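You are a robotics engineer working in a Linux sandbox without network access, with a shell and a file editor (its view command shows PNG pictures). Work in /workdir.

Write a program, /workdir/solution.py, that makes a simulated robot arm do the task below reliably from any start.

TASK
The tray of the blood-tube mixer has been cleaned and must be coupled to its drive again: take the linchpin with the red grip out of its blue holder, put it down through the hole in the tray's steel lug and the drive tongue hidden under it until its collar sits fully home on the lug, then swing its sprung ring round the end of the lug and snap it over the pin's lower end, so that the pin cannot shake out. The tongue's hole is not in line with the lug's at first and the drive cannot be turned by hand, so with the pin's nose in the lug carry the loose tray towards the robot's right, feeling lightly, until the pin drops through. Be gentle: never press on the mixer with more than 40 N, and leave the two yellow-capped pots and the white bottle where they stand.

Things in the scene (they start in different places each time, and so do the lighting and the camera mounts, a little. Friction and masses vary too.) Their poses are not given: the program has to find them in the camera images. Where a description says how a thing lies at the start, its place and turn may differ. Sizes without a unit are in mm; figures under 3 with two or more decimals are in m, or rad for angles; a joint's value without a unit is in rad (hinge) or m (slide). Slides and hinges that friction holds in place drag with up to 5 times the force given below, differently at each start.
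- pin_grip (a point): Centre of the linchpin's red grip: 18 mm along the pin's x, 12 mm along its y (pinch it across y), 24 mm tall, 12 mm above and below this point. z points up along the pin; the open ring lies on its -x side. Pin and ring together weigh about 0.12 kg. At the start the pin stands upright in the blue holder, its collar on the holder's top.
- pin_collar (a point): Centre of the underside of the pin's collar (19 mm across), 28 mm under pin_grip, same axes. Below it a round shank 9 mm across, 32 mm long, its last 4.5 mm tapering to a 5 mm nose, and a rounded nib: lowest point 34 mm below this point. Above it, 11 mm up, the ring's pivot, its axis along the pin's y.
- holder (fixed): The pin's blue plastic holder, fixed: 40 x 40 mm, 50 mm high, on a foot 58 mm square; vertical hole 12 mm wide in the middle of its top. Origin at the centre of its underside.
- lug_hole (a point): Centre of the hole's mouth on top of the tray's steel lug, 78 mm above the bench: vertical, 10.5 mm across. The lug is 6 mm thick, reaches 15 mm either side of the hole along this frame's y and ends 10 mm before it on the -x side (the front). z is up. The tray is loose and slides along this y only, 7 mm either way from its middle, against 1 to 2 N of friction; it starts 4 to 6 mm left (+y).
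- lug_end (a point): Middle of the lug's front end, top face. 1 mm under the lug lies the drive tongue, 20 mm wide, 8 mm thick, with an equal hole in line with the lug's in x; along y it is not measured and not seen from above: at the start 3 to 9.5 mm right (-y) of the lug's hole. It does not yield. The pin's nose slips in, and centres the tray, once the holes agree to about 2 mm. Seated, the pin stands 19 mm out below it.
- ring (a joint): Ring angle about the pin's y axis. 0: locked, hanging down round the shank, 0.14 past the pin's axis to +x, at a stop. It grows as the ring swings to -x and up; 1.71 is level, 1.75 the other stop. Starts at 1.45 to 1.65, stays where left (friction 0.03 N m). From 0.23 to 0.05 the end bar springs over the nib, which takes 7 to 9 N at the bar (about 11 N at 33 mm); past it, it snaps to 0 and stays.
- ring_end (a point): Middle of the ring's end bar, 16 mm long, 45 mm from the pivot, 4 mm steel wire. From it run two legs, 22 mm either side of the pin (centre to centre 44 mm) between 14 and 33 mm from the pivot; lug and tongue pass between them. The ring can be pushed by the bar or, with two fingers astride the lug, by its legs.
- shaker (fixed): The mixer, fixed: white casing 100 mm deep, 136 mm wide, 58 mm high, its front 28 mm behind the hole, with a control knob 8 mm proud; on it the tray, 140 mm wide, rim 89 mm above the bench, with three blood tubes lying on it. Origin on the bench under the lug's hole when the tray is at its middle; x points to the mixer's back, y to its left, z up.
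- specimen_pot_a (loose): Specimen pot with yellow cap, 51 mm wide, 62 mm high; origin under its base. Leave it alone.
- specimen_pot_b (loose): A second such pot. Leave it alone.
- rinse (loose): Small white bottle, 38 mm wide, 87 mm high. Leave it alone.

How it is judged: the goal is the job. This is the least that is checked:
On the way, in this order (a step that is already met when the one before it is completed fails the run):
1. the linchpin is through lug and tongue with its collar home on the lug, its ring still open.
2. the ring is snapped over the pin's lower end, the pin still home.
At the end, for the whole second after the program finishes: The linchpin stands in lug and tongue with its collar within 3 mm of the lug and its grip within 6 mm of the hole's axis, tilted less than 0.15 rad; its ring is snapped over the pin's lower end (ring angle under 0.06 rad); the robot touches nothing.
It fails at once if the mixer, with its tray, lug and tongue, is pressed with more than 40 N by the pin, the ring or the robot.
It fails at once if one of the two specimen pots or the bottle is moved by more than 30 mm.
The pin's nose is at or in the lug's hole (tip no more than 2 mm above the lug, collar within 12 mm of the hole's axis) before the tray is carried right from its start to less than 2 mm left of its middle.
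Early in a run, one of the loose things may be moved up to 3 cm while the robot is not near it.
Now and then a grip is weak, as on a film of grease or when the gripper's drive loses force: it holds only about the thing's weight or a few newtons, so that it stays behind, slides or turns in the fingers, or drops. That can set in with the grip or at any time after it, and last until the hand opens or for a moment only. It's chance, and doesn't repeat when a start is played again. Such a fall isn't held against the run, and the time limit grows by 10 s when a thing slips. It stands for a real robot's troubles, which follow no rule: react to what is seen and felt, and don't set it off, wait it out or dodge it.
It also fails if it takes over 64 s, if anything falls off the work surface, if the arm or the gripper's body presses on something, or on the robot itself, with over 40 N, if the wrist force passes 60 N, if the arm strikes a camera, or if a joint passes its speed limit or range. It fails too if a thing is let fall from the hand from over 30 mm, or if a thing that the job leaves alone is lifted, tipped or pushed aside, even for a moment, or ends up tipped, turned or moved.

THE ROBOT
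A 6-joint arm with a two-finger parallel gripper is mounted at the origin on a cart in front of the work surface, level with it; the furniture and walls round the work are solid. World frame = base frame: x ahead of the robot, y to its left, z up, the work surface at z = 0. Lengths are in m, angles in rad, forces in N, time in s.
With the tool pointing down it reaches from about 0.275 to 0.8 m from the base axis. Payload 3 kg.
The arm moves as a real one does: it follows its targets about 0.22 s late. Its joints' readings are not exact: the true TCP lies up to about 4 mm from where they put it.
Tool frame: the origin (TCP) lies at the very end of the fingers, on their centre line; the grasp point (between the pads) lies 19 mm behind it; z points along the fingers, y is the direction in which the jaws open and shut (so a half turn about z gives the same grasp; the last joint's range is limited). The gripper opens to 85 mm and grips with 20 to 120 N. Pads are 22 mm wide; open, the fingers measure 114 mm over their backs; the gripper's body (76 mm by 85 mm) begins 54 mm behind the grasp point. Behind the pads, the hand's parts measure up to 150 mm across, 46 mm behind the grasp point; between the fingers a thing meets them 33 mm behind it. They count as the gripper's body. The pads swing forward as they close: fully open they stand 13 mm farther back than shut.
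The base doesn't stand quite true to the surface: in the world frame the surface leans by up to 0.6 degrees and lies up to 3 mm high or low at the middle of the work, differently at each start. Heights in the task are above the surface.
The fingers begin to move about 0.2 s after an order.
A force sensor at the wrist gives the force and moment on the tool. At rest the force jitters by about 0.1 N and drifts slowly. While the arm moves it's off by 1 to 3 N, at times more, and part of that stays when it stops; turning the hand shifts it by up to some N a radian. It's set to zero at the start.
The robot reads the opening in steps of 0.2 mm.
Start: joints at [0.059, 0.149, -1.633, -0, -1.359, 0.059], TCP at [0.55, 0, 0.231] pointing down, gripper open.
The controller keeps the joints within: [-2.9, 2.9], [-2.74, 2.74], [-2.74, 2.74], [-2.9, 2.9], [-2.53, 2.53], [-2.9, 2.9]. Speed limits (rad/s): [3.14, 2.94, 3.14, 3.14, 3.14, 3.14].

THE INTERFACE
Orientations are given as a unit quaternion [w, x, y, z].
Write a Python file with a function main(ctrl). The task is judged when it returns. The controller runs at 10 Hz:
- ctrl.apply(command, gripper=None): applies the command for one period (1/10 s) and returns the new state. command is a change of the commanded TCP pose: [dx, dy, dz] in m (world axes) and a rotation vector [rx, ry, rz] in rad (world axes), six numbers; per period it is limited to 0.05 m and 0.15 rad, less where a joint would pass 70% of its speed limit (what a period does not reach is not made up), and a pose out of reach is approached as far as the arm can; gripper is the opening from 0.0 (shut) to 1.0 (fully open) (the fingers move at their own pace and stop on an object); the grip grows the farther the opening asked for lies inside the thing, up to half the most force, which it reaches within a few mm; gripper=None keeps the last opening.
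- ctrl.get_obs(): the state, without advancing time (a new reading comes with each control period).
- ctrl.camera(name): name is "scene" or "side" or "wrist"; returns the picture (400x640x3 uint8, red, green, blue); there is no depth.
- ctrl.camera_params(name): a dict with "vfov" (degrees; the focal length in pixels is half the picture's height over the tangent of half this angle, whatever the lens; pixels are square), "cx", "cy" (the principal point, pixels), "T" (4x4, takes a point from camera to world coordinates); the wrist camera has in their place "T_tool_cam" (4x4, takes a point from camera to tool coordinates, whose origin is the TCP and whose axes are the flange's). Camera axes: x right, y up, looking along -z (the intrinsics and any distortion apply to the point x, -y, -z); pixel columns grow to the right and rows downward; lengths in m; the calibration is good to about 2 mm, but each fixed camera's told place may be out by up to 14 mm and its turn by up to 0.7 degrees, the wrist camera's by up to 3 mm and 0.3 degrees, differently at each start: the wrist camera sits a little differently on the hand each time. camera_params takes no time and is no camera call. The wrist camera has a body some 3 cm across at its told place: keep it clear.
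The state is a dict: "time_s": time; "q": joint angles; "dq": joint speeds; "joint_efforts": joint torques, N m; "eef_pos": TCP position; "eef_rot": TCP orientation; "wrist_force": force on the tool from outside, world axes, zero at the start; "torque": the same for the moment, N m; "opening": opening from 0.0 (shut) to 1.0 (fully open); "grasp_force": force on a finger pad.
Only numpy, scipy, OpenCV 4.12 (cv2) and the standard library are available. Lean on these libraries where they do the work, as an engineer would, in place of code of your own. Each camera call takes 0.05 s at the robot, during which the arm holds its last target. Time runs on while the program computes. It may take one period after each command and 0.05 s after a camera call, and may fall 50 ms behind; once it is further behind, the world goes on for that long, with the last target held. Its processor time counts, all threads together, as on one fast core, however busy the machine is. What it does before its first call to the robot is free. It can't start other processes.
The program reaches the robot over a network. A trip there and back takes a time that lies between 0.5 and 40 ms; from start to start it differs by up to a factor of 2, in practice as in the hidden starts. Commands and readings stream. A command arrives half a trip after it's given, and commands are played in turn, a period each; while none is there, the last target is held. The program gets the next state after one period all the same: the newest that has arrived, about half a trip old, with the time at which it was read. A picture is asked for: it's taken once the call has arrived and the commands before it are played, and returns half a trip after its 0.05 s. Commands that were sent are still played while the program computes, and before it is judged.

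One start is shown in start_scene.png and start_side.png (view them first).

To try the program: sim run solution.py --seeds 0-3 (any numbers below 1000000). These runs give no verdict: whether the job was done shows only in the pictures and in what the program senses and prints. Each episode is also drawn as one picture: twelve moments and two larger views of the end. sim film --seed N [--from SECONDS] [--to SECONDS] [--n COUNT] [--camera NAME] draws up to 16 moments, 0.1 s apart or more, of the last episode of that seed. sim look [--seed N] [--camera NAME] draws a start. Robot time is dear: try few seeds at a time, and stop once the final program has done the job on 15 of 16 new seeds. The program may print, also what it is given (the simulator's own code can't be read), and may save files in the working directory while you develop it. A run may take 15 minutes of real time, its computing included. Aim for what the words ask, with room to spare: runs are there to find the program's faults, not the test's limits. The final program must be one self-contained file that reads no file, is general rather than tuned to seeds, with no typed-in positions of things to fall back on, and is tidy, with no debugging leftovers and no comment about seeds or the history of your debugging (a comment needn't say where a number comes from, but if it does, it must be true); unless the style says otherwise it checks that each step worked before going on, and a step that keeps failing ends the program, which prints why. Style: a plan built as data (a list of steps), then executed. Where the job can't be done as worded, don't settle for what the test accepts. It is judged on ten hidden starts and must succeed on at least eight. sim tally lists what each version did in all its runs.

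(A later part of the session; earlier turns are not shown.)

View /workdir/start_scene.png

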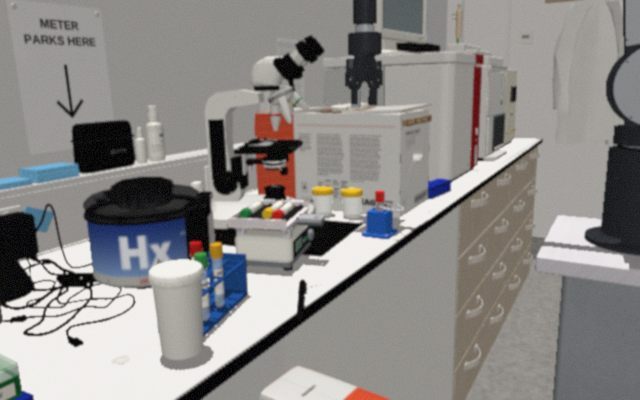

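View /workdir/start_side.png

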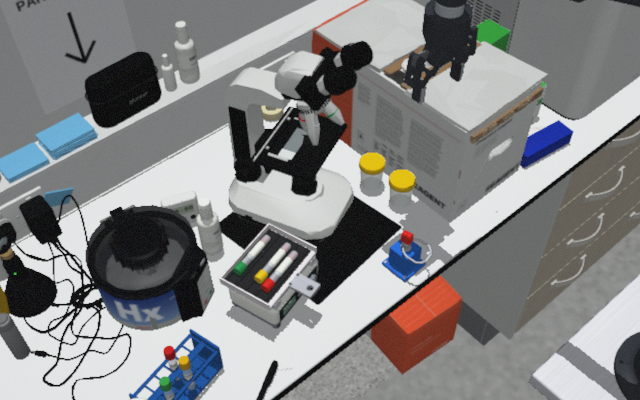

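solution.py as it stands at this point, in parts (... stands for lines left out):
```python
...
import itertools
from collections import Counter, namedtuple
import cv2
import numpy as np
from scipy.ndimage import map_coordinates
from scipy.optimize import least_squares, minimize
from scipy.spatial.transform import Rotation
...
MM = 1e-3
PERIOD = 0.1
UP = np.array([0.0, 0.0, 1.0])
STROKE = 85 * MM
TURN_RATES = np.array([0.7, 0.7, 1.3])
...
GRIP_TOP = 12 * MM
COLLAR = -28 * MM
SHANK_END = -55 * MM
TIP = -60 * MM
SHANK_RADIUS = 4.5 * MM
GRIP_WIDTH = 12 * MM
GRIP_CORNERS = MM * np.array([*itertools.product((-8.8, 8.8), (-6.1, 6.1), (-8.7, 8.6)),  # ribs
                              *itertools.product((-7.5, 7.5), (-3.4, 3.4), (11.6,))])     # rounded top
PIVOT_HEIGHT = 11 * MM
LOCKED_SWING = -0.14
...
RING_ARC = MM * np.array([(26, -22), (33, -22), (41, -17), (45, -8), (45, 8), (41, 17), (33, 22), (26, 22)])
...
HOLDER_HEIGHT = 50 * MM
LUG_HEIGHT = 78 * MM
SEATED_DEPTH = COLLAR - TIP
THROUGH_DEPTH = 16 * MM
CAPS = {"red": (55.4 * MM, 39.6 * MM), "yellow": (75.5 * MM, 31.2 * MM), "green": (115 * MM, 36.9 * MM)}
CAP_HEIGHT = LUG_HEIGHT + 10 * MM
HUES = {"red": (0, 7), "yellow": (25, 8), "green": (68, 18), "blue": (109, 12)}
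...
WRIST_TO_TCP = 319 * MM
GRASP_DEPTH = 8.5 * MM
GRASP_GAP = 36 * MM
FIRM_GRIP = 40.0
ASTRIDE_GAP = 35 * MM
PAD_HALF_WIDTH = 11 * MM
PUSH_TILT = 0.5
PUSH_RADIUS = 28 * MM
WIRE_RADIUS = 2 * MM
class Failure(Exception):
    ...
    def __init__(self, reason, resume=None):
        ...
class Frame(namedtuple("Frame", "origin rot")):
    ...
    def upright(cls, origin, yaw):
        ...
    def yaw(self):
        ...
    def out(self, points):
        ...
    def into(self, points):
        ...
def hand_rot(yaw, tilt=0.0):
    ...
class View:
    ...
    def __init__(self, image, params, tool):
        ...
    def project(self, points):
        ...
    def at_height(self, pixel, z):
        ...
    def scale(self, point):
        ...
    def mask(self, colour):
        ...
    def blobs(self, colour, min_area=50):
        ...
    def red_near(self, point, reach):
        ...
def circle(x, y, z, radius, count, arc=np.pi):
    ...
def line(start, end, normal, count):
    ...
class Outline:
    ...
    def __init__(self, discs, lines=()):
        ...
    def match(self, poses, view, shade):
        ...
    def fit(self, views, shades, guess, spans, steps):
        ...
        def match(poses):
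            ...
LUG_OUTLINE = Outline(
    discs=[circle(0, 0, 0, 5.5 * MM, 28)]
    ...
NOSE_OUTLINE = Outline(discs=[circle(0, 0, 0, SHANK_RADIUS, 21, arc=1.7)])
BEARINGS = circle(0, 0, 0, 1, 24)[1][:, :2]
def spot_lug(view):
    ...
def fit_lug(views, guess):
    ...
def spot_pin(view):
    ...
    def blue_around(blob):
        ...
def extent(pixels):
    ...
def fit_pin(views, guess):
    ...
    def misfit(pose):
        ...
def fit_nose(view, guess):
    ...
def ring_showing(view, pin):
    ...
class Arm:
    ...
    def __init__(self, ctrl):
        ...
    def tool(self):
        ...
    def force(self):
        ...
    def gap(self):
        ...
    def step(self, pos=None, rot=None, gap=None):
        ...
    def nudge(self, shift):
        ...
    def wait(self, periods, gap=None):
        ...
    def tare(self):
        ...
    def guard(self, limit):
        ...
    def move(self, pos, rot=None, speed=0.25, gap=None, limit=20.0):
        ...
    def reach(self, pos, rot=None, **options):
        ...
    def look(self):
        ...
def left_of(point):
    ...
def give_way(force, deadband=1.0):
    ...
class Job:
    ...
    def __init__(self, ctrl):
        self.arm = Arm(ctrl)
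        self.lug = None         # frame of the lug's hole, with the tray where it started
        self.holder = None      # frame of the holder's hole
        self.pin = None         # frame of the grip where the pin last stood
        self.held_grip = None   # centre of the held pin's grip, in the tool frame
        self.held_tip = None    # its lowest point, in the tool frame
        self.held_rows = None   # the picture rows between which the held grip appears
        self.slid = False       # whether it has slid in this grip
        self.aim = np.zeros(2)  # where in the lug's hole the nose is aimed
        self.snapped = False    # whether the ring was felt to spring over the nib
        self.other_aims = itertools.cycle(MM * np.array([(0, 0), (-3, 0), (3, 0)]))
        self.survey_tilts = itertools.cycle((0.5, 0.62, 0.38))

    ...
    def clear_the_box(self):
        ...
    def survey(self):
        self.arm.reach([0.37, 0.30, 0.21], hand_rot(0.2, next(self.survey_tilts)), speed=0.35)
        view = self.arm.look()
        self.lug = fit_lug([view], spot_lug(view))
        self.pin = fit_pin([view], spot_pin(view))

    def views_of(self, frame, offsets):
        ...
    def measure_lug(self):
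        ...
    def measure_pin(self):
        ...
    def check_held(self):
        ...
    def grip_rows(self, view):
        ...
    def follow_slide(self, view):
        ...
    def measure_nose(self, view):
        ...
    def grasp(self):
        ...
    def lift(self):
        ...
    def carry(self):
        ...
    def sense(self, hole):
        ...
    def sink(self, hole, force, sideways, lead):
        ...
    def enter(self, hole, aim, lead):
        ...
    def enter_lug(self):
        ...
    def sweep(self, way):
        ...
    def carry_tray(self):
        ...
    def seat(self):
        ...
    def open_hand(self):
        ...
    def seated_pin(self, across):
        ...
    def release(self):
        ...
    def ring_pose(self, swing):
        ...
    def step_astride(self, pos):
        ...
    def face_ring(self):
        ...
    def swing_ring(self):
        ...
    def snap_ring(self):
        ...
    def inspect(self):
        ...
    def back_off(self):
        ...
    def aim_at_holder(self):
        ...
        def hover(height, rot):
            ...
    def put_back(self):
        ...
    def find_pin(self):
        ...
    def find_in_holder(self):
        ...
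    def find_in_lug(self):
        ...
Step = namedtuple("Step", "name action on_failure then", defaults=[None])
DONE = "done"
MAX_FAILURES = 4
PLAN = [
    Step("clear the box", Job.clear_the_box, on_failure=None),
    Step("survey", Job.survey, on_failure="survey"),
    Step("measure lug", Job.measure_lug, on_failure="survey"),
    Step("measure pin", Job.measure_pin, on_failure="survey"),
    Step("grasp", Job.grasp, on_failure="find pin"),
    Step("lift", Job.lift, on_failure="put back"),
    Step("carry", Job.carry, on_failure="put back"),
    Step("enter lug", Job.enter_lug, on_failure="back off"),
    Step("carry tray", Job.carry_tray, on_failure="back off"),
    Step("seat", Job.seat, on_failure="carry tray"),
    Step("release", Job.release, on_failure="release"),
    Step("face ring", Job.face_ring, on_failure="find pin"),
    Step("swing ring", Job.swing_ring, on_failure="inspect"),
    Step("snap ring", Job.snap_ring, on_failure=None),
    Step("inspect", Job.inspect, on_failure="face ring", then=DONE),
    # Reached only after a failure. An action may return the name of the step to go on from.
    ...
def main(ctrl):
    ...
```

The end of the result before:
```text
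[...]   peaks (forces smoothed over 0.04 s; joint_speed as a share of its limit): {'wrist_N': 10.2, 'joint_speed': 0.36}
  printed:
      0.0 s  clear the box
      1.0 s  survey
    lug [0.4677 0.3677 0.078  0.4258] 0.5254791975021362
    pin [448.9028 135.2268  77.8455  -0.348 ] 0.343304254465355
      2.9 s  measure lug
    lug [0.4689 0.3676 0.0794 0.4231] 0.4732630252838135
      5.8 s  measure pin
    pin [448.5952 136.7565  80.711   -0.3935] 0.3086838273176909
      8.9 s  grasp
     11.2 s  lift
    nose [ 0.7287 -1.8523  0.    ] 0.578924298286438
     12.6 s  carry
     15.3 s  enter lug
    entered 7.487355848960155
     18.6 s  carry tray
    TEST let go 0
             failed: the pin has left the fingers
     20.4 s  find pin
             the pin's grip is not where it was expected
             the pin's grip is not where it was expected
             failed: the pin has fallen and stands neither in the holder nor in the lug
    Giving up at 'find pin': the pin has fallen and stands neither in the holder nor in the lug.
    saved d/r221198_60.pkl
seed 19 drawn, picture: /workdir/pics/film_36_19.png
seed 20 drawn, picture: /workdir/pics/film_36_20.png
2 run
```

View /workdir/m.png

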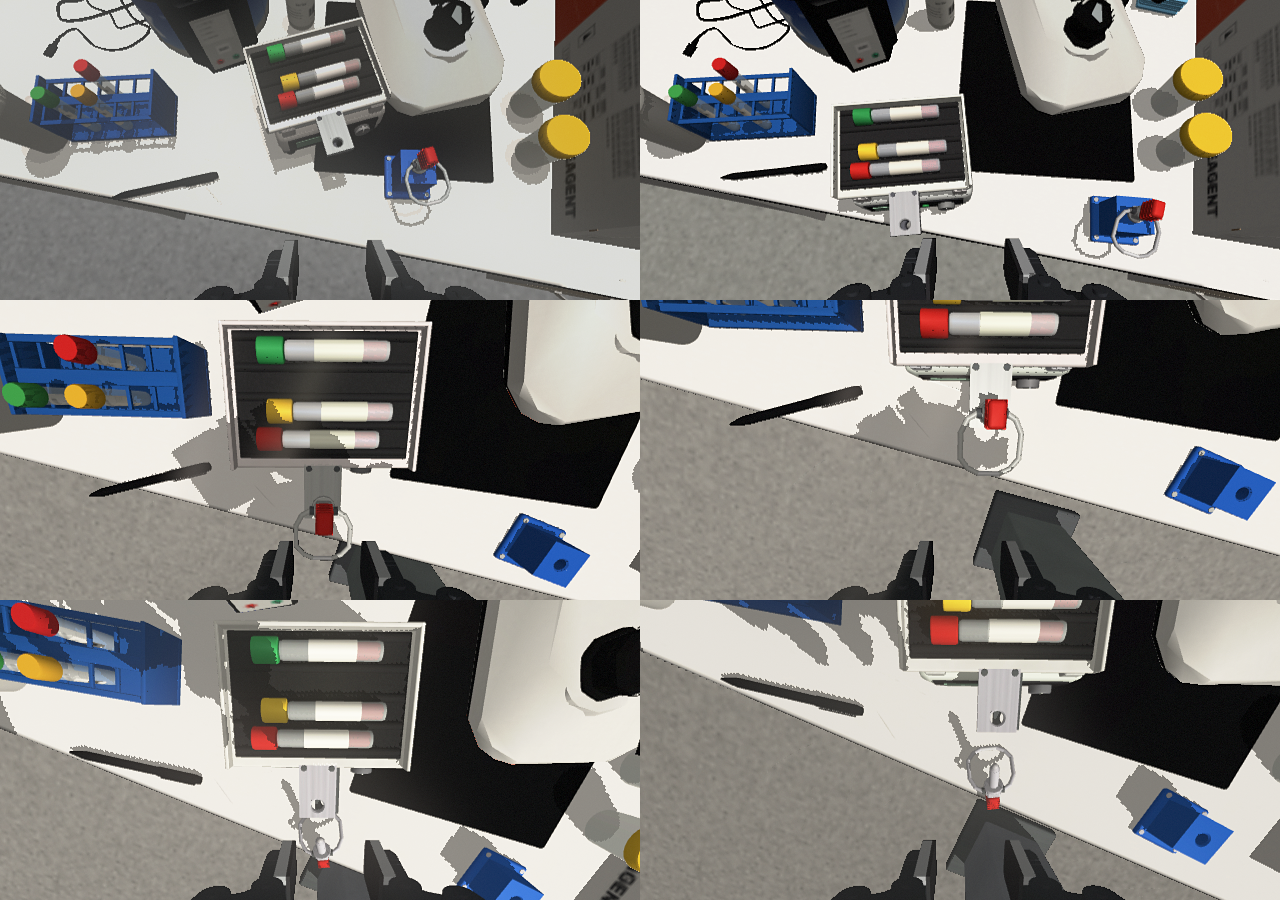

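```bash
cd /workdir; sed -i 's/\[0.37, 0.30, 0.21\]/[0.355, 0.30, 0.21]/' solution.py; cp solution.py src_dbg.py; sed -i '/#DBG/d' solution.py; cat solution.py; python3 -m pyflakes solution.py 2>&1 | head; awk 'length>120{print FILENAME": "FNR}' solution.py
```

```text
"""Couple the mixer's tray to its drive with the linchpin and snap the pin's ring shut.

The wrist camera finds pin and lug; the wrist force guides the pin into its holes and the
fingers against the ring. PLAN, at the end of the file, lists the steps.
Lengths are in m, angles in rad, forces in N.
"""
import itertools
from collections import Counter, namedtuple

import cv2
import numpy as np
from scipy.ndimage import map_coordinates
from scipy.optimize import least_squares, minimize
from scipy.spatial.transform import Rotation

cv2.setNumThreads(1)

MM = 1e-3
PERIOD = 0.1
UP = np.array([0.0, 0.0, 1.0])
STROKE = 85 * MM
TURN_RATES = np.array([0.7, 0.7, 1.3])

# The pin, along its own z from the centre of its grip.
GRIP_TOP = 12 * MM
COLLAR = -28 * MM
SHANK_END = -55 * MM
TIP = -60 * MM
SHANK_RADIUS = 4.5 * MM
GRIP_WIDTH = 12 * MM
GRIP_CORNERS = MM * np.array([*itertools.product((-8.8, 8.8), (-6.1, 6.1), (-8.7, 8.6)),  # ribs
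                              *itertools.product((-7.5, 7.5), (-3.4, 3.4), (11.6,))])     # rounded top
PIVOT_HEIGHT = 11 * MM
LOCKED_SWING = -0.14
# The ring's outer half: distance from the pivot, place across the pin.
RING_ARC = MM * np.array([(26, -22), (33, -22), (41, -17), (45, -8), (45, 8), (41, 17), (33, 22), (26, 22)])

# Holder and mixer; the tubes' caps are given in the frame of the lug's hole.
HOLDER_HEIGHT = 50 * MM
LUG_HEIGHT = 78 * MM
SEATED_DEPTH = COLLAR - TIP
THROUGH_DEPTH = 16 * MM
CAPS = {"red": (55.4 * MM, 39.6 * MM), "yellow": (75.5 * MM, 31.2 * MM), "green": (115 * MM, 36.9 * MM)}
CAP_HEIGHT = LUG_HEIGHT + 10 * MM
HUES = {"red": (0, 7), "yellow": (25, 8), "green": (68, 18), "blue": (109, 12)}

# The hand.
WRIST_TO_TCP = 319 * MM
GRASP_DEPTH = 8.5 * MM
GRASP_GAP = 36 * MM
FIRM_GRIP = 40.0
ASTRIDE_GAP = 35 * MM
PAD_HALF_WIDTH = 11 * MM
PUSH_TILT = 0.5
PUSH_RADIUS = 28 * MM
WIRE_RADIUS = 2 * MM


class Failure(Exception):
    """A step did not work. `resume` names the step to go on from, if not the plan's choice."""

    def __init__(self, reason, resume=None):
        super().__init__(reason)
        self.resume = resume


class Frame(namedtuple("Frame", "origin rot")):
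    """A pose that carries points between its own coordinates and its parent's."""

    @classmethod
    def upright(cls, origin, yaw):
        return cls(np.array(origin, float), Rotation.from_euler("z", yaw))

    @property
    def yaw(self):
        x_axis = self.rot.apply([1, 0, 0])
        return np.arctan2(x_axis[1], x_axis[0])

    def out(self, points):
        return self.origin + self.rot.apply(points)

    def into(self, points):
        return self.rot.apply(points - self.origin, inverse=True)


def hand_rot(yaw, tilt=0.0):
    """Fingers down, camera towards `yaw`; a positive tilt points the fingers that way too."""
    return Rotation.from_euler("ZYX", [yaw, -tilt, np.pi])


# ---------------------------------------------------------------- seeing

class View:
    """A wrist picture with the pose it was taken from."""

    def __init__(self, image, params, tool):
        self.image, self.tool = image, tool
        mount = np.asarray(params["T_tool_cam"])
        self.eye = tool.out(mount[:3, 3])
        self.axes = tool.rot.as_matrix() @ mount[:3, :3] @ np.diag([1, -1, -1])
        self.focal = image.shape[0] / 2 / np.tan(np.radians(params["vfov"]) / 2)
        self.centre = np.array([params["cx"], params["cy"]])
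        self.hsv = cv2.cvtColor(image, cv2.COLOR_RGB2HSV)
        self.shade = cv2.GaussianBlur(np.log(image[..., 1].astype(np.float32) + 20), (0, 0), 0.7)

    def project(self, points):
        local = (points - self.eye) @ self.axes
        return self.centre + self.focal * local[..., :2] / local[..., 2:]

    def at_height(self, pixel, z):
        ray = self.axes @ np.append((pixel - self.centre) / self.focal, 1.0)
        return self.eye + ray * (z - self.eye[2]) / ray[2]

    def scale(self, point):
        """Pixels per metre at a point."""
        return self.focal / ((point - self.eye) @ self.axes[:, 2])

    def mask(self, colour):
        hue, spread = HUES[colour]
        off_hue = np.abs((self.hsv[..., 0].astype(np.int16) - hue + 90) % 180 - 90)
        return (off_hue <= spread) & (self.hsv[..., 1] > 80) & (self.hsv[..., 2] > 25)

    def blobs(self, colour, min_area=50):
        """The pixels (column, row) of each patch of a colour."""
        _, labels, stats, _ = cv2.connectedComponentsWithStats(self.mask(colour).astype(np.uint8))
        return [np.argwhere(labels[y:y + h, x:x + w] == i)[:, ::-1] + (x, y)
                for i, (x, y, w, h, area) in enumerate(stats) if i and area >= min_area]

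    def red_near(self, point, reach):
        """The red patch nearest to where a point appears, or None if none is within reach."""
        pixel = self.project(point)
        distance = lambda blob: np.linalg.norm(blob.mean(0) - pixel)
        blob = min(self.blobs("red"), key=distance, default=None)
        return blob if blob is not None and distance(blob) < reach * self.scale(point) else None


def circle(x, y, z, radius, count, arc=np.pi):
    """Points on a level circle and their outward normals."""
    angle = np.linspace(-arc, arc, count, endpoint=arc < np.pi)
    normals = np.column_stack([np.cos(angle), np.sin(angle), np.zeros(count)])
    return np.array([x, y, z]) + radius * normals, normals


def line(start, end, normal, count):
    return np.linspace(start, end, count), np.tile(normal, (count, 1))


class Outline:
    """Edges of a thing, to be laid over pictures. Discs are darker inside; lines go either way."""

    def __init__(self, discs, lines=()):
        self.points, self.normals = (np.vstack(part) for part in zip(*discs, *lines))
        self.either_way = np.arange(len(self.points)) >= sum(len(points) for points, _ in discs)

    def match(self, poses, view, shade):
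        """How well the edges fit, at most 1, for each pose (x, y, z, yaw)."""
        turns = Rotation.from_euler("z", poses[:, 3]).as_matrix().transpose(0, 2, 1)
        points = self.points @ turns + poses[:, None, :3]
        step = self.normals @ turns * (0.9 / view.scale(poses[0, :3]))
        pixels = view.project(np.stack([points + step, points - step]))
        outside, inside = map_coordinates(shade, [pixels[..., 1], pixels[..., 0]], order=1, mode="nearest")
        contrast = np.where(self.either_way, np.abs(outside - inside), outside - inside)
        return (contrast / (0.2 + np.abs(contrast))).mean(1)

    def fit(self, views, shades, guess, spans, steps):
        """Search a grid round the guess, then polish; a span of 0 keeps that coordinate."""
        guess, spans, steps = (np.array(a, float) for a in (guess, spans, steps))

        def match(poses):
            return np.mean([self.match(poses, *pair) for pair in zip(views, shades)], axis=0)

        counts = np.round(spans / steps).astype(int)
        grid = guess + steps * np.array(list(itertools.product(*(range(-n, n + 1) for n in counts))))
        best = grid[np.argmax(match(grid))]
        free = np.diag(steps)[counts > 0]
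        simplex = np.vstack([np.zeros(len(free)), 0.5 * np.eye(len(free))])
        result = minimize(lambda x: -match((best + x @ free)[None])[0], simplex[0], method="Nelder-Mead",
                          options={"initial_simplex": simplex, "xatol": 0.03, "fatol": 1e-3})
        return best + result.x @ free, -result.fun


LUG_OUTLINE = Outline(
    discs=[circle(0, 0, 0, 5.5 * MM, 28)]
    + [circle(31.2 * MM, y, 0.6 * MM, 2.4 * MM, 12) for y in (-11 * MM, 11 * MM)],
    lines=[line((-8 * MM, y, 0), (24 * MM, y, 0), (0, 1, 0), 8) for y in (-15 * MM, 15 * MM)]
    + [line((-10.3 * MM, -12 * MM, 0), (-10.3 * MM, 12 * MM, 0), (1, 0, 0), 8)])
NOSE_OUTLINE = Outline(discs=[circle(0, 0, 0, SHANK_RADIUS, 21, arc=1.7)])
BEARINGS = circle(0, 0, 0, 1, 24)[1][:, :2]


def spot_lug(view):
    """Rough frame of the lug's hole, from the three coloured caps on the tray."""
    model = np.array([complex(*xy) for xy in CAPS.values()])
    spots = [[complex(*view.at_height(blob.mean(0), CAP_HEIGHT)[:2]) for blob in view.blobs(colour)]
             for colour in CAPS]
    fits = []
    for seen in map(np.array, itertools.product(*spots)):
        yaw = np.angle(np.vdot(model - model.mean(), seen - seen.mean()))
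        holes = seen - model * np.exp(1j * yaw)
        fits.append((holes.std(), holes.mean(), yaw))
    misfit, hole, yaw = min(fits, key=lambda fit: fit[0], default=(np.inf, 0, 0))
    if misfit > 4 * MM:
        raise Failure("the mixer's tray is not in view")
    return Frame.upright([hole.real, hole.imag, LUG_HEIGHT], yaw)


def fit_lug(views, guess):
    """Frame of the lug's hole from its edges; its height needs two views."""
    spans = (9 * MM, 9 * MM, 0, 0.1) if len(views) == 1 else (4 * MM, 4 * MM, 10 * MM, 0.05)
    pose, quality = LUG_OUTLINE.fit(views, [view.shade for view in views], [*guess.origin, guess.yaw], spans,
                                    (1 * MM, 1 * MM, 2.5 * MM, 0.05))
    if quality < 0.25:
        raise Failure("the lug's edges cannot be made out")
    return Frame.upright(pose[:3], pose[3])


def spot_pin(view):
    """Rough frame of the grip: the red patch with most blue round it and no tube caps beside it."""
    height = HOLDER_HEIGHT - COLLAR
    blue = np.argwhere(view.mask("blue"))[:, ::-1]
    caps = [blob.mean(0) for blob in view.blobs("green")]

    def blue_around(blob):
        pixel = blob.mean(0)
        scale = view.scale(view.at_height(pixel, height))
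        if any(np.linalg.norm(cap - pixel) < 75 * MM * scale for cap in caps):
            return 0
        return np.sum(np.linalg.norm(blue - pixel, axis=1) < 35 * MM * scale)

    blob = max(view.blobs("red"), key=blue_around, default=None)
    if blob is None or blue_around(blob) < 100:
        raise Failure("no pin is seen in the holder")
    return Frame.upright(view.at_height(blob.mean(0), height), 0.0)


def extent(pixels):
    """How far a patch reaches in each of BEARINGS, which describes its convex outline."""
    return (pixels @ BEARINGS.T).max(0)


def fit_pin(views, guess):
    """Frame of the grip of an upright pin, from its red outline; the ring is on the robot's side."""
    blobs = [view.red_near(guess.origin, 18 * MM) for view in views]
    if any(blob is None for blob in blobs):
        raise Failure("the pin's grip is not where it was expected")
    outlines = [extent(blob) + 0.3 for blob in blobs]

    def misfit(pose):
        corners = Frame.upright(pose[:3] * MM, pose[3]).out(GRIP_CORNERS)
        errors = [extent(view.project(corners)) - outline for view, outline in zip(views, outlines)]
        return np.concatenate(errors + [[(1.0 if len(views) == 1 else 0.05) * (pose[2] - guess.origin[2] / MM)]])

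    fit = min((least_squares(misfit, [*guess.origin / MM, guess.yaw + turn], xtol=1e-5, ftol=1e-3)
               for turn in (0, -1, 1)), key=lambda result: result.cost)
    if fit.fun.std() > 1.5:
        raise Failure("the red patch does not look like an upright pin's grip")
    away = np.arctan2(fit.x[1], fit.x[0])
    return Frame.upright(fit.x[:3] * MM, away + (fit.x[3] - away + np.pi / 2) % np.pi - np.pi / 2)


def fit_nose(view, guess):
    """Centre of the shank's lower end, which must have the blue holder behind it."""
    red, _, blue = cv2.split(view.image.astype(np.float32))
    shade = cv2.GaussianBlur((blue - red) / (blue + red + 10), (0, 0), 0.8)
    pose, quality = NOSE_OUTLINE.fit([view], [shade], [*guess, view.tool.yaw], (12 * MM, 12 * MM, 0, 0), (MM, MM, 1, 1))
    if quality < 0.28:
        raise Failure("the pin's nose cannot be made out")
    return pose[:3]


def ring_showing(view, pin):
    """How clearly, from 0 to 1, the ring's outer half is seen anywhere in front of the pin's nose."""
    radius, side = np.vstack([np.linspace(a, b, 6, endpoint=False) for a, b in zip(RING_ARC, RING_ARC[1:])]).T
    scale = view.scale(pin.out(TIP * UP))
    flanks = WIRE_RADIUS * scale * np.array([-1, -1, 1, 1]) + [-0.9, 0.9, -0.9, 0.9]
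    best = 0.0
    for swing, shift in itertools.product(np.arange(0.06, 1.7, 0.015), (-MM, 0, MM)):
        wire = np.column_stack([-radius * np.sin(swing), side + shift, COLLAR + PIVOT_HEIGHT - radius * np.cos(swing)])
        pixels = view.project(pin.out(wire))
        along = np.gradient(pixels, axis=0)
        across = along[:, ::-1] * [1, -1] / np.linalg.norm(along, axis=1, keepdims=True)
        probes = pixels + flanks[:, None, None] * across
        shade = map_coordinates(view.shade, [probes[..., 1], probes[..., 0]], order=1, mode="nearest")
        contrast = np.abs(shade[::2] - shade[1::2])
        best = max(best, (contrast / (0.05 + contrast)).mean())
    return best


# ---------------------------------------------------------------- moving

class Arm:
    """Keeps the commanded pose and offers moves in absolute terms."""

    def __init__(self, ctrl):
        self.ctrl = ctrl
        self.state = ctrl.get_obs()
        self.target = self.tool
        self.speed = 0.0
        self.zero = np.zeros(3)

    @property
    def tool(self):
        return Frame(np.array(self.state["eef_pos"]), Rotation.from_quat(self.state["eef_rot"], scalar_first=True))

    @property
    def force(self):
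        return np.array(self.state["wrist_force"]) - self.zero

    @property
    def gap(self):
        return self.state["opening"] * STROKE

    def step(self, pos=None, rot=None, gap=None):
        target = Frame(self.target.origin if pos is None else np.array(pos, float),
                       self.target.rot if rot is None else rot)
        command = np.r_[target.origin - self.target.origin, (target.rot * self.target.rot.inv()).as_rotvec()]
        before = self.tool.origin
        self.state = self.ctrl.apply(command, None if gap is None else gap / STROKE)
        self.target = target
        self.speed = np.linalg.norm(self.tool.origin - before) / PERIOD

    def nudge(self, shift):
        self.step(self.target.origin + shift)

    def wait(self, periods, gap=None):
        for _ in range(periods):
            self.step(gap=gap)

    def tare(self):
        readings = []
        for _ in range(2):
            self.step()
            readings.append(self.state["wrist_force"])
        self.zero = np.mean(readings, axis=0)

    def guard(self, limit):
        if np.linalg.norm(self.force) > limit:
            self.step(self.tool.origin + 2 * MM * self.force / np.linalg.norm(self.force))
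            self.wait(3)
            raise Failure("the hand met something on its way")

    def move(self, pos, rot=None, speed=0.25, gap=None, limit=20.0):
        """Command a straight, smooth move; the arm is still on its way when this returns."""
        start, pos = self.target, np.array(pos, float)
        turn = np.zeros(3) if rot is None else (rot * start.rot.inv()).as_rotvec()
        duration = max(np.linalg.norm(pos - start.origin) / speed, np.linalg.norm(turn / TURN_RATES), 0.2)
        for phase in np.linspace(0, np.pi, int(np.ceil(1.3 * duration / PERIOD)) + 1)[1:]:
< truncated lines 348-470 >
..._DEPTH * UP), rot, speed=0.07, limit=10.0)
        self.held_grip = arm.tool.into(self.pin.origin)
        self.held_tip = arm.tool.into(self.pin.out(TIP * UP))
        arm.wait(3, gap=GRIP_WIDTH + 5 * MM)
        for period in range(12):
            arm.step(arm.target.origin + give_way(arm.force), gap=0.0)
            if period > 3 and np.linalg.norm(arm.force[:2]) < 5:
                break
        if abs(arm.gap - GRIP_WIDTH) > 3.5 * MM:
            raise Failure("the fingers have not closed on the grip")
        self.held_rows, self.slid = self.grip_rows(arm.look()), False

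    def lift(self):
        self.arm.reach(self.arm.target.origin + (SEATED_DEPTH + 10 * MM) * UP, speed=0.08, limit=30.0)
        view = self.arm.look()
        if self.follow_slide(view):
            raise Failure("the pin has slid in the fingers")
        if self.arm.state["grasp_force"] < FIRM_GRIP:
            raise Failure("the grip is weak")
        if abs(self.measure_nose(view)) > 0.07:
            raise Failure("the pin hangs askew")

    def carry(self):
        """Bring the nose over the lug's hole, arriving from above and from the left.

        The joints stick and then jump when they reverse; this leaves them set for down and right.
        """
        arm = self.arm
        rot, left = hand_rot(self.lug.yaw), left_of(self.lug.origin)
        goal = self.lug.out([*self.aim, 9 * MM]) + 0.7 * MM * left - rot.apply(self.held_tip)
        high = goal + 9 * MM * UP + 14 * MM * left
        arm.move([*arm.target.origin[:2], high[2]])
        arm.move(high, rot, speed=0.3)
        arm.wait(2)
        self.check_held()
        arm.reach(goal)
        self.follow_slide(arm.look())

    # Feeling the pin into a hole.

    def sense(self, hole):
        """The held pin's tip and the force on it, both in a hole's frame."""
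        self.check_held()
        tip, force = hole.into(self.arm.tool.out(self.held_tip)), hole.rot.apply(self.arm.force, inverse=True)
        return tip, force

    def sink(self, hole, force, sideways, lead):
        """One period of sinking, with the command `lead` ahead of the arm, less as the pin bears.

        With no call for a sideways shift the command falls back on the arm, so that a stuck joint
        has nothing to catch up. Shifts to or from the base are made by the wrist, which sticks least.
        """
        arm = self.arm
        shift = hole.rot.apply([sideways[0], sideways[1], 0])
        if not shift.any():
            shift = 0.4 * (arm.tool.out(self.held_tip) - arm.target.out(self.held_tip)) * [1, 1, 0]
        outward = np.cross(left_of(arm.tool.origin), UP)
        swing = (shift @ outward) / (WRIST_TO_TCP + self.held_tip[2])
        pos = arm.target.origin + shift - swing * self.held_tip[2] * outward
        pos[2] = arm.tool.origin[2] - np.interp(force[2], [3, 6, 11, 20], [lead, 1.8 * MM, 0, -2 * MM])
        arm.step(pos, Rotation.from_rotvec(swing * np.cross(outward, UP)) * arm.target.rot)

    def enter(self, hole, aim, lead):
        """Lower the nose into a hole until it rests or is well in; returns how deep it is.

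        The steering always creeps to the right, which keeps the base joint set for that way.
        """
        self.arm.tare()
        right = hole.rot.apply(-left_of(hole.origin), inverse=True)[:2]
        resting, touched = 0, False
        for _ in range(70):
            tip, force = self.sense(hole)
            resting = resting + 1 if force[2] > 5 else 0
            if resting >= 2 or tip[2] < -11 * MM:
                break
            touched = touched or (tip[2] < 2 * MM and np.linalg.norm(force) > 1.3)
            steer = 0.15 * (aim - tip[:2])
            steer += right * max(0.025 * MM - steer @ right, 0)
            self.sink(hole, force, give_way(force) if touched else steer, 3.8 * MM if tip[2] > 3 * MM else lead)
        return -tip[2]

    def enter_lug(self):
        depth = self.enter(self.lug, self.aim, lead=2.2 * MM)
        depth += self.follow_slide(self.arm.look())
        if depth < 4 * MM:
            raise Failure("the nose has missed the lug's hole")

    def sweep(self, way):
        """Slide the nose over the tongue (-1 right, +1 left), sinking wherever it stops bearing."""
        arm = self.arm
        for _ in range(55):
            tip, force = self.sense(self.lug)
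            drag = -way * force[1]
            ahead = way * (self.lug.into(arm.target.origin) - self.lug.into(arm.tool.origin))[1]
            if tip[2] < -THROUGH_DEPTH or way * tip[1] > 14 * MM or drag > 15 or ahead > 10 * MM:
                return
            sideways = give_way(force, 2.5)
            if force[2] > 2 and drag < 2.5 + 0.5 * force[2]:
                sideways[1] = way * 0.5 * MM
            self.sink(self.lug, force, sideways, lead=3 * MM)

    def carry_tray(self):
        """Carry the tray to the right until the pin drops; come back if the hole has been passed."""
        for way in (-1, 1):
            self.sweep(way)
            if self.sense(self.lug)[0][2] > -THROUGH_DEPTH:
                self.follow_slide(self.arm.look())
            if self.sense(self.lug)[0][2] < -THROUGH_DEPTH:
                return
        raise Failure("the pin does not drop into the tongue")

    def seat(self):
        depths = []
        for _ in range(70):
            tip, force = self.sense(self.lug)
            depths.append(-tip[2])
            stalled = force[2] > 7 and len(depths) > 4 and depths[-1] - depths[-4] < 0.6 * MM
            if stalled or depths[-1] > SEATED_DEPTH + 10 * MM:
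                break
            far = depths[-1] < SEATED_DEPTH - 4 * MM
            self.sink(self.lug, force, give_way(force, 3.0), lead=(5.0 if far else 2.3) * MM)
        depth = depths[-1] + self.follow_slide(self.arm.look())
        if depth < SEATED_DEPTH - (10 * MM if self.slid else 4 * MM):
            raise Failure("the pin has stopped short of home")

    def open_hand(self):
        self.arm.step(self.arm.tool.origin, gap=GRASP_GAP)
        self.arm.wait(4)
        if self.arm.gap < GRIP_WIDTH + 10 * MM:
            raise Failure("the fingers have not opened")

    def seated_pin(self, across):
        """Frame of the grip of a pin that is home, with the tray carried `across` from where it was seen."""
        return Frame(self.lug.out([0, across, -COLLAR]), self.lug.rot)

    def release(self):
        self.pin = self.seated_pin(self.lug.into(self.arm.tool.origin)[1])
        self.open_hand()
        self.arm.move(self.arm.target.origin + 10 * MM * UP)

    # Closing the ring.

    def ring_pose(self, swing):
        """TCP position that puts the pads' leading edge on the legs when they hang at `swing` from plumb."""
        leg = np.array([-np.sin(swing), 0, -np.cos(swing)])
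        behind = np.array([-np.cos(swing), 0, np.sin(swing)])
        edge = np.array([np.cos(PUSH_TILT), 0, np.sin(PUSH_TILT)])
        pivot = (COLLAR + PIVOT_HEIGHT) * UP
        return self.pin.out(pivot + PUSH_RADIUS * leg + WIRE_RADIUS * behind - PAD_HALF_WIDTH * edge)

    def step_astride(self, pos):
        """One period towards a position, steering against sideways error to keep the pads on the legs."""
        off_centre = self.pin.into(self.arm.tool.origin)[1]
        self.arm.step(pos - self.pin.rot.apply([0, 0.7 * off_centre, 0]))

    def face_ring(self):
        self.arm.reach(self.ring_pose(np.pi / 2) + 20 * MM * UP, hand_rot(self.pin.yaw, PUSH_TILT), gap=ASTRIDE_GAP)
        along, across, _ = self.lug.into(fit_pin([self.arm.look()], self.pin).origin)
        if abs(along) > 6 * MM:
            raise Failure("the pin does not stand in the lug")
        # The held tip lay midway between the fingers, so its seeming offset is the camera's own error.
        self.pin = self.seated_pin(across + self.held_tip[1])

    def swing_ring(self):
        self.arm.tare()
        level = self.ring_pose(np.pi / 2)
        path = [level + height * MM * UP for height in (18, 15, 11, 7, 3)]
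        path += [self.ring_pose(swing) for swing in np.linspace(np.pi / 2, 0.15, 17)]
        for pos in path:
            self.step_astride(pos)
            self.arm.guard(18.0)

    def snap_ring(self):
        """Push on until the force peaks, falls as the bar springs over the nib, and rises at the stop."""
        start, forward = self.ring_pose(0.15), self.pin.rot.apply([1, 0, 0])
        peak, snapped_at = 0.0, None
        for travel in np.arange(0, 28, 0.6) * MM:
            self.step_astride(start + travel * forward)
            push = -self.arm.force @ forward
            peak = max(peak, push)
            if snapped_at is None and peak > 8 and push < peak - 4:
                snapped_at = travel
            if push > 25 or (snapped_at is not None and travel > snapped_at + 1 * MM and push > max(0.8 * peak, 11)):
                break
        self.arm.nudge(-10 * MM * forward)
        self.snapped = snapped_at is not None and push > 10

    def inspect(self):
        """Stand back and see, from the front, that the pin is home and the ring hangs behind its nose."""
        arm = self.arm
        arm.move(arm.target.origin + self.pin.rot.apply([-30 * MM, 0, 0]), speed=0.1, limit=35.0)
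        arm.reach(self.pin.out(MM * np.array([-96, 0, -32])))
        view = arm.look()
        pin = fit_pin([view], self.pin)
        if np.linalg.norm(self.pin.into(pin.origin)) > 7 * MM:
            raise Failure("the pin is no longer home", resume="find pin")
        if ring_showing(view, pin) > (0.68 if self.snapped else 0.58):
            raise Failure("the ring has not snapped shut")

    # Recovering.

    def back_off(self):
        """Lift the nose clear of the lug and look again; a pin that has slid is gripped afresh."""
        tip, _ = self.sense(self.lug)
        self.arm.reach(self.arm.target.origin + (15 * MM - tip[2]) * UP, speed=0.06, limit=30.0)
        self.lug = fit_lug([self.arm.look()], self.lug)
        self.aim = next(self.other_aims)
        return "put back" if self.slid else "carry"

    def aim_at_holder(self):
        """Hang the nose upright over the holder's hole, however the pin now sits in the fingers."""
        arm = self.arm

        def hover(height, rot):
            goal = self.holder.out(height * UP) - rot.apply(self.held_tip)
            arm.move([*goal[:2], max(goal[2], arm.target.origin[2])], rot)
            arm.reach(goal, speed=0.1)

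        tip, _ = self.sense(self.holder)
        if tip[2] < 3 * MM:
            arm.reach(arm.target.origin + (10 * MM - tip[2]) * UP, speed=0.06, limit=30.0)
        if np.linalg.norm(tip[:2]) > 8 * MM:
            hover(10 * MM, hand_rot(self.holder.yaw))
        view = arm.look()
        self.follow_slide(view)
        lean = self.measure_nose(view)
        tip, _ = self.sense(self.holder)
        if abs(lean) > 0.06 or np.linalg.norm(tip[:2]) > 2.5 * MM:
            hover(6 * MM, hand_rot(self.holder.yaw, -lean))

    def put_back(self):
        """Stand the pin in its holder again, for a fresh grip."""
        arm = self.arm
        if self.sense(self.holder)[0][2] > -4 * MM:
            self.aim_at_holder()
        depth = self.enter(self.holder, np.zeros(2), lead=3.8 * MM)
        if depth < 8 * MM:
            raise Failure("the nose has missed the holder's hole")
        arm.move(arm.tool.origin - (SEATED_DEPTH - 4 * MM - depth) * UP, speed=0.03, limit=15.0)
        arm.wait(2)

    def find_pin(self):
        """Let go, and look for the pin in the holder and in the lug, the nearer first."""
        self.open_hand()
        near_lug = np.linalg.norm(self.lug.into(self.arm.tool.origin)[:2]) < 50 * MM
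        for find in (self.find_in_holder, self.find_in_lug)[::-1 if near_lug else 1]:
            pos = self.arm.target.origin
            self.arm.move([*pos[:2], max(pos[2], self.holder.origin[2] - COLLAR + 35 * MM)])
            try:
                return find()
            except Failure as failure:
                print(f"         {failure}")
        raise Failure("the pin has fallen and stands neither in the holder nor in the lug")

    def find_in_holder(self):
        place = Frame(self.holder.out(-COLLAR * UP), self.holder.rot)
        self.pin = fit_pin(self.views_of(place, [(0, 0, 35)]), place)
        if np.linalg.norm(place.into(self.pin.origin)) > 6 * MM:
            raise Failure("the pin does not stand in the holder")
        return "grasp"

    def find_in_lug(self):
        place = self.seated_pin(-6 * MM)
        self.arm.move([*self.arm.target.origin[:2], place.origin[2] + 55 * MM])
        self.pin = fit_pin(self.views_of(place, [(0, 0, 55), (-75, 0, 55)]), place)
        along, across, height = self.lug.into(self.pin.origin)
        if height > 8 * MM - COLLAR:
            self.views_of(self.pin, [(0, 0, 30)])
            return "grasp"
        if abs(along) > 6 * MM or height < -8 * MM - COLLAR:
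            raise Failure("the pin does not stand in the lug")
        self.pin = self.seated_pin(across)
        return "face ring"


Step = namedtuple("Step", "name action on_failure then", defaults=[None])
DONE = "done"
MAX_FAILURES = 4

PLAN = [
    Step("clear the box", Job.clear_the_box, on_failure=None),
    Step("survey", Job.survey, on_failure="survey"),
    Step("measure lug", Job.measure_lug, on_failure="survey"),
    Step("measure pin", Job.measure_pin, on_failure="survey"),
    Step("grasp", Job.grasp, on_failure="find pin"),
    Step("lift", Job.lift, on_failure="put back"),
    Step("carry", Job.carry, on_failure="put back"),
    Step("enter lug", Job.enter_lug, on_failure="back off"),
    Step("carry tray", Job.carry_tray, on_failure="back off"),
    Step("seat", Job.seat, on_failure="carry tray"),
    Step("release", Job.release, on_failure="release"),
    Step("face ring", Job.face_ring, on_failure="find pin"),
    Step("swing ring", Job.swing_ring, on_failure="inspect"),
    Step("snap ring", Job.snap_ring, on_failure=None),
    Step("inspect", Job.inspect, on_failure="face ring", then=DONE),
    # Reached only after a failure. An action may return the name of the step to go on from.
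    Step("back off", Job.back_off, on_failure="put back"),
    Step("put back", Job.put_back, on_failure="put back", then="find pin"),
    Step("find pin", Job.find_pin, on_failure=None),
]


def main(ctrl):
    job = Job(ctrl)
    names = [step.name for step in PLAN]
    failures = Counter()
    name = names[0]
    while name != DONE:
        index = names.index(name)
        step = PLAN[index]
        print(f"{job.arm.state['time_s']:5.1f} s  {name}")
        try:
            name = step.action(job) or step.then or names[index + 1]
        except Failure as failure:
            failures[name] += 1
            print(f"         failed: {failure}")
            name = failure.resume or step.on_failure
            if name is None or failures[step.name] >= MAX_FAILURES:
                print(f"Giving up at '{step.name}': {failure}.")
                return
    print("The pin is home and its ring is snapped shut.")
```

```bash
cd /workdir; python3 - <<'E'
exec(open('ed.py').read())
rep("TIP = -60 * MM\n","TIP = -60 * MM  # the end of the nose, without its nib\n")
rep("# its lowest point, in the tool frame","# the end of its nose, in the tool frame")
rep('''        tip, force = hole.into(self.arm.tool.out(self.held_tip)), hole.rot.apply(self.arm.force, inverse=True)
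        return tip, force''','''        return hole.into(self.arm.tool.out(self.held_tip)), hole.rot.apply(self.arm.force, inverse=True)''')
save()
E
cat > ends.py <<'E'
import re,cv2,numpy as np,sys
A=[]
for sd,f in re.findall(r'seed (\d+) drawn, picture: (\S+)',open(sys.argv[1]).read()):
    im=cv2.imread(f); a=cv2.resize(im[675:875,225:385],None,fx=2,fy=2,interpolation=cv2.INTER_CUBIC); cv2.putText(a,sd,(3,22),0,.8,(0,255,255),2)
    A.append(np.vstack([a,cv2.resize(im[675:,600:],(320,240),interpolation=cv2.INTER_AREA)]))
cv2.imwrite('m.png',np.vstack([np.hstack(A[i:i+4]) for i in range(0,len(A),4)]))
E
sim run solution.py --seeds 100-107 > f1.txt; grep -E "^seed.*(ran|stop)|peaks|fail|Giving|is home|Error" f1.txt | sed 's/peaks.*limit)://'; python3 ends.py f1.txt
```

View /workdir/m.png

```text
seed 100: ran (32.69 s, 0.14 s of it while the program computed)
   {'wrist_N': 18.38, 'joint_speed': 0.38}
    The pin is home and its ring is snapped shut.
seed 101: ran (31.95 s, 0.13 s of it while the program computed)
   {'wrist_N': 17.6, 'joint_speed': 0.38}
    The pin is home and its ring is snapped shut.
seed 102: ran (32.27 s, 0.17 s of it while the program computed)
   {'wrist_N': 15.96, 'joint_speed': 0.38}
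    The pin is home and its ring is snapped shut.
seed 103: ran (39.58 s, 0.16 s of it while the program computed)
   {'wrist_N': 14.72, 'joint_speed': 0.38}
             failed: the pin has left the fingers
    The pin is home and its ring is snapped shut.
seed 104: ran (32.51 s, 0.14 s of it while the program computed)
   {'wrist_N': 14.34, 'joint_speed': 0.38}
    The pin is home and its ring is snapped shut.
seed 105: ran (33.14 s, 0.15 s of it while the program computed)
   {'wrist_N': 15.33, 'joint_speed': 0.38}
    The pin is home and its ring is snapped shut.
seed 106: ran (33.17 s, 0.16 s of it while the program computed)
   {'wrist_N': 15.64, 'joint_speed': 0.38}
    The pin is home and its ring is snapped shut.
seed 107: ran (32.37 s, 0.15 s of it while the program computed)
   {'wrist_N': 14.84, 'joint_speed': 0.38}
    The pin is home and its ring is snapped shut.
```

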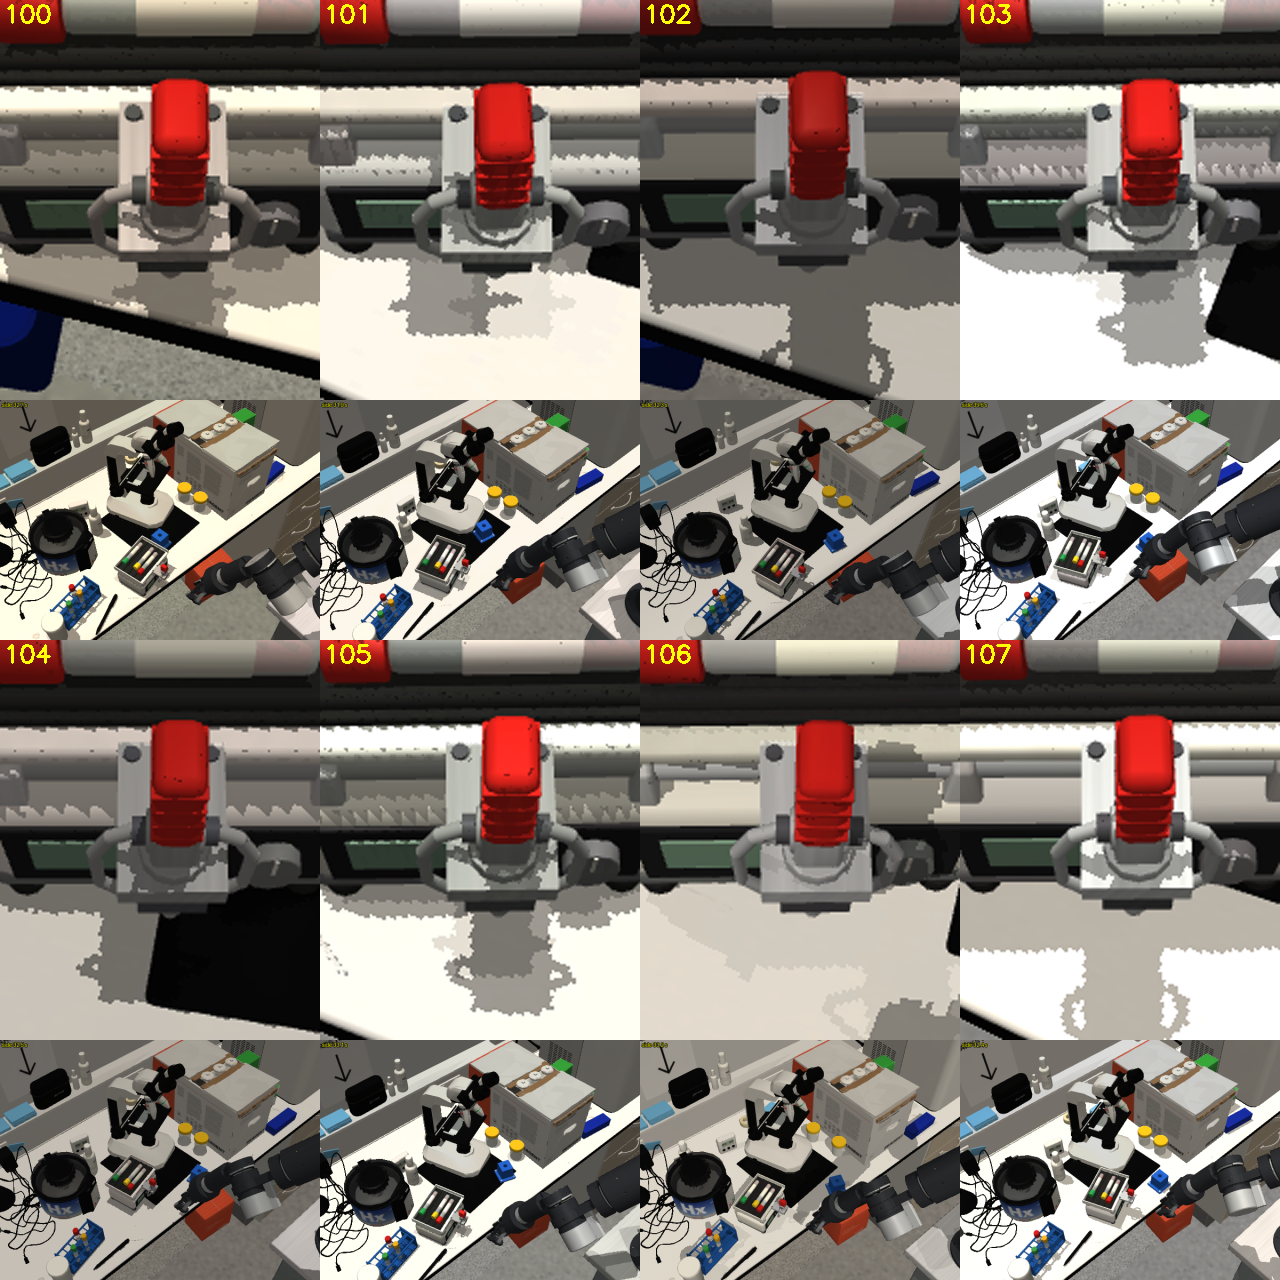

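```bash
cd /workdir; sim run solution.py --seeds 108-115 > f2.txt; grep -E "^seed.*(ran|stop)|peaks|fail|Giving|is home|Error" f2.txt | sed 's/peaks.*limit)://'; python3 ends.py f2.txt; sed -n '/^seed 103: ran/,/^seed 104/p' f1.txt; sim tally | tail -8
```

View /workdir/m.png

```text
seed 108: ran (33.12 s, 0.13 s of it while the program computed)
   {'wrist_N': 15.33, 'joint_speed': 0.38}
    The pin is home and its ring is snapped shut.
seed 109: ran (34.11 s, 0.16 s of it while the program computed)
   {'wrist_N': 16.71, 'joint_speed': 0.38}
    The pin is home and its ring is snapped shut.
seed 110: ran (36.18 s, 0.16 s of it while the program computed)
   {'wrist_N': 13.31, 'joint_speed': 0.38}
             failed: the pin has left the fingers
    The pin is home and its ring is snapped shut.
seed 111: ran (32.64 s, 0.16 s of it while the program computed)
   {'wrist_N': 15.65, 'joint_speed': 0.38}
    The pin is home and its ring is snapped shut.
seed 112: ran (32.97 s, 0.13 s of it while the program computed)
   {'wrist_N': 14.62, 'joint_speed': 0.38}
    The pin is home and its ring is snapped shut.
seed 113: ran (30.89 s, 0.14 s of it while the program computed)
   {'wrist_N': 14.95, 'joint_speed': 0.4}
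    The pin is home and its ring is snapped shut.
seed 114: ran (32.61 s, 0.16 s of it while the program computed)
   {'wrist_N': 14.97, 'joint_speed': 0.38}
    The pin is home and its ring is snapped shut.
seed 115: ran (33.0 s, 0.15 s of it while the program computed)
   {'wrist_N': 14.19, 'joint_speed': 0.38}
    The pin is home and its ring is snapped shut.
seed 103: ran (39.58 s, 0.16 s of it while the program computed)
  peaks (forces smoothed over 0.04 s; joint_speed as a share of its limit): {'wrist_N': 14.72, 'joint_speed': 0.38}
  printed:
      0.0 s  clear the box
      1.0 s  survey
      2.9 s  measure lug
      5.9 s  measure pin
      8.6 s  grasp
     11.7 s  lift
             failed: the pin has left the fingers
     12.9 s  find pin
     14.4 s  grasp
     16.8 s  lift
     18.2 s  carry
     20.7 s  enter lug
     24.0 s  carry tray
     26.9 s  seat
     28.8 s  release
     29.6 s  face ring
     31.3 s  swing ring
     33.7 s  snap ring
     36.7 s  inspect
    The pin is home and its ring is snapped shut.
seed 104: ran (32.51 s, 0.14 s of it while the program computed)
version 7, dev.py: 4 runs, on seeds 3-6; peak wrist force 26 N, highest fall 0 mm, largest shift of a thing to be left alone 0 mm
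version 8, dev.py: 2 runs, on seeds 5-6; peak wrist force 15 N, highest fall 0 mm, largest shift of a thing to be left alone 0 mm
version 9, dev.py: 3 runs, on seeds 7-9; peak wrist force 18 N, highest fall 1 mm, largest shift of a thing to be left alone 0 mm
version 10, dev.py: 8 runs, on seeds 10-17; peak wrist force 18 N, highest fall 1 mm, largest shift of a thing to be left alone 0 mm
version 11, dev.py: 6 runs, on seeds 10-15; peak wrist force 11 N, highest fall 899 mm, largest shift of a thing to be left alone 0 mm
version 12, dev.py: 4 runs, on seeds 18-21; peak wrist force 16 N, highest fall 6 mm, largest shift of a thing to be left alone 0 mm
version 13, dev.py: 2 runs, on seeds 19-20; peak wrist force 17 N, highest fall 36 mm, largest shift of a thing to be left alone 0 mm
version 14, solution.py as it stands: 16 runs, on seeds 100-115; peak wrist force 18 N, highest fall 0 mm, largest shift of a thing to be left alone 0 mm
```

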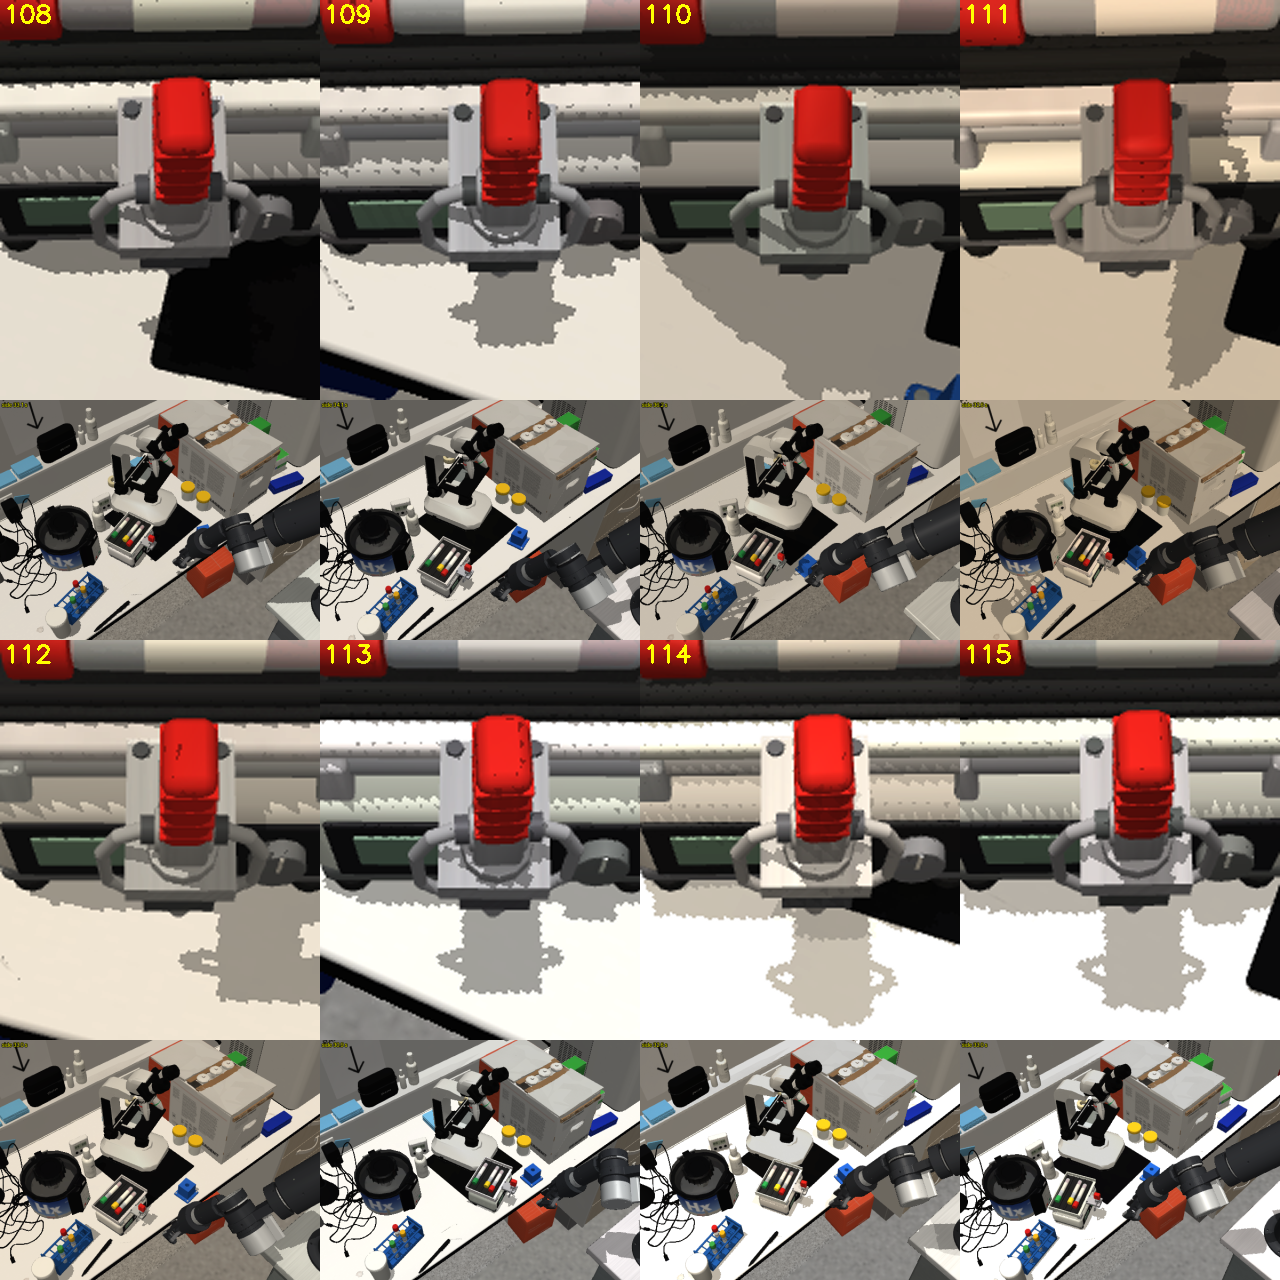

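```bash
cd /workdir; sed -n '/^seed 110: ran/,/^seed 111/p' f2.txt | sed -n 8,16p; grep -cE "DBG|seed|open\(" solution.py
```

```text
      8.1 s  grasp
     10.4 s  lift
             failed: the pin has left the fingers
     11.6 s  find pin
     13.1 s  grasp
     15.5 s  lift
     17.0 s  carry
     19.2 s  enter lug
     22.4 s  carry tray
0
```

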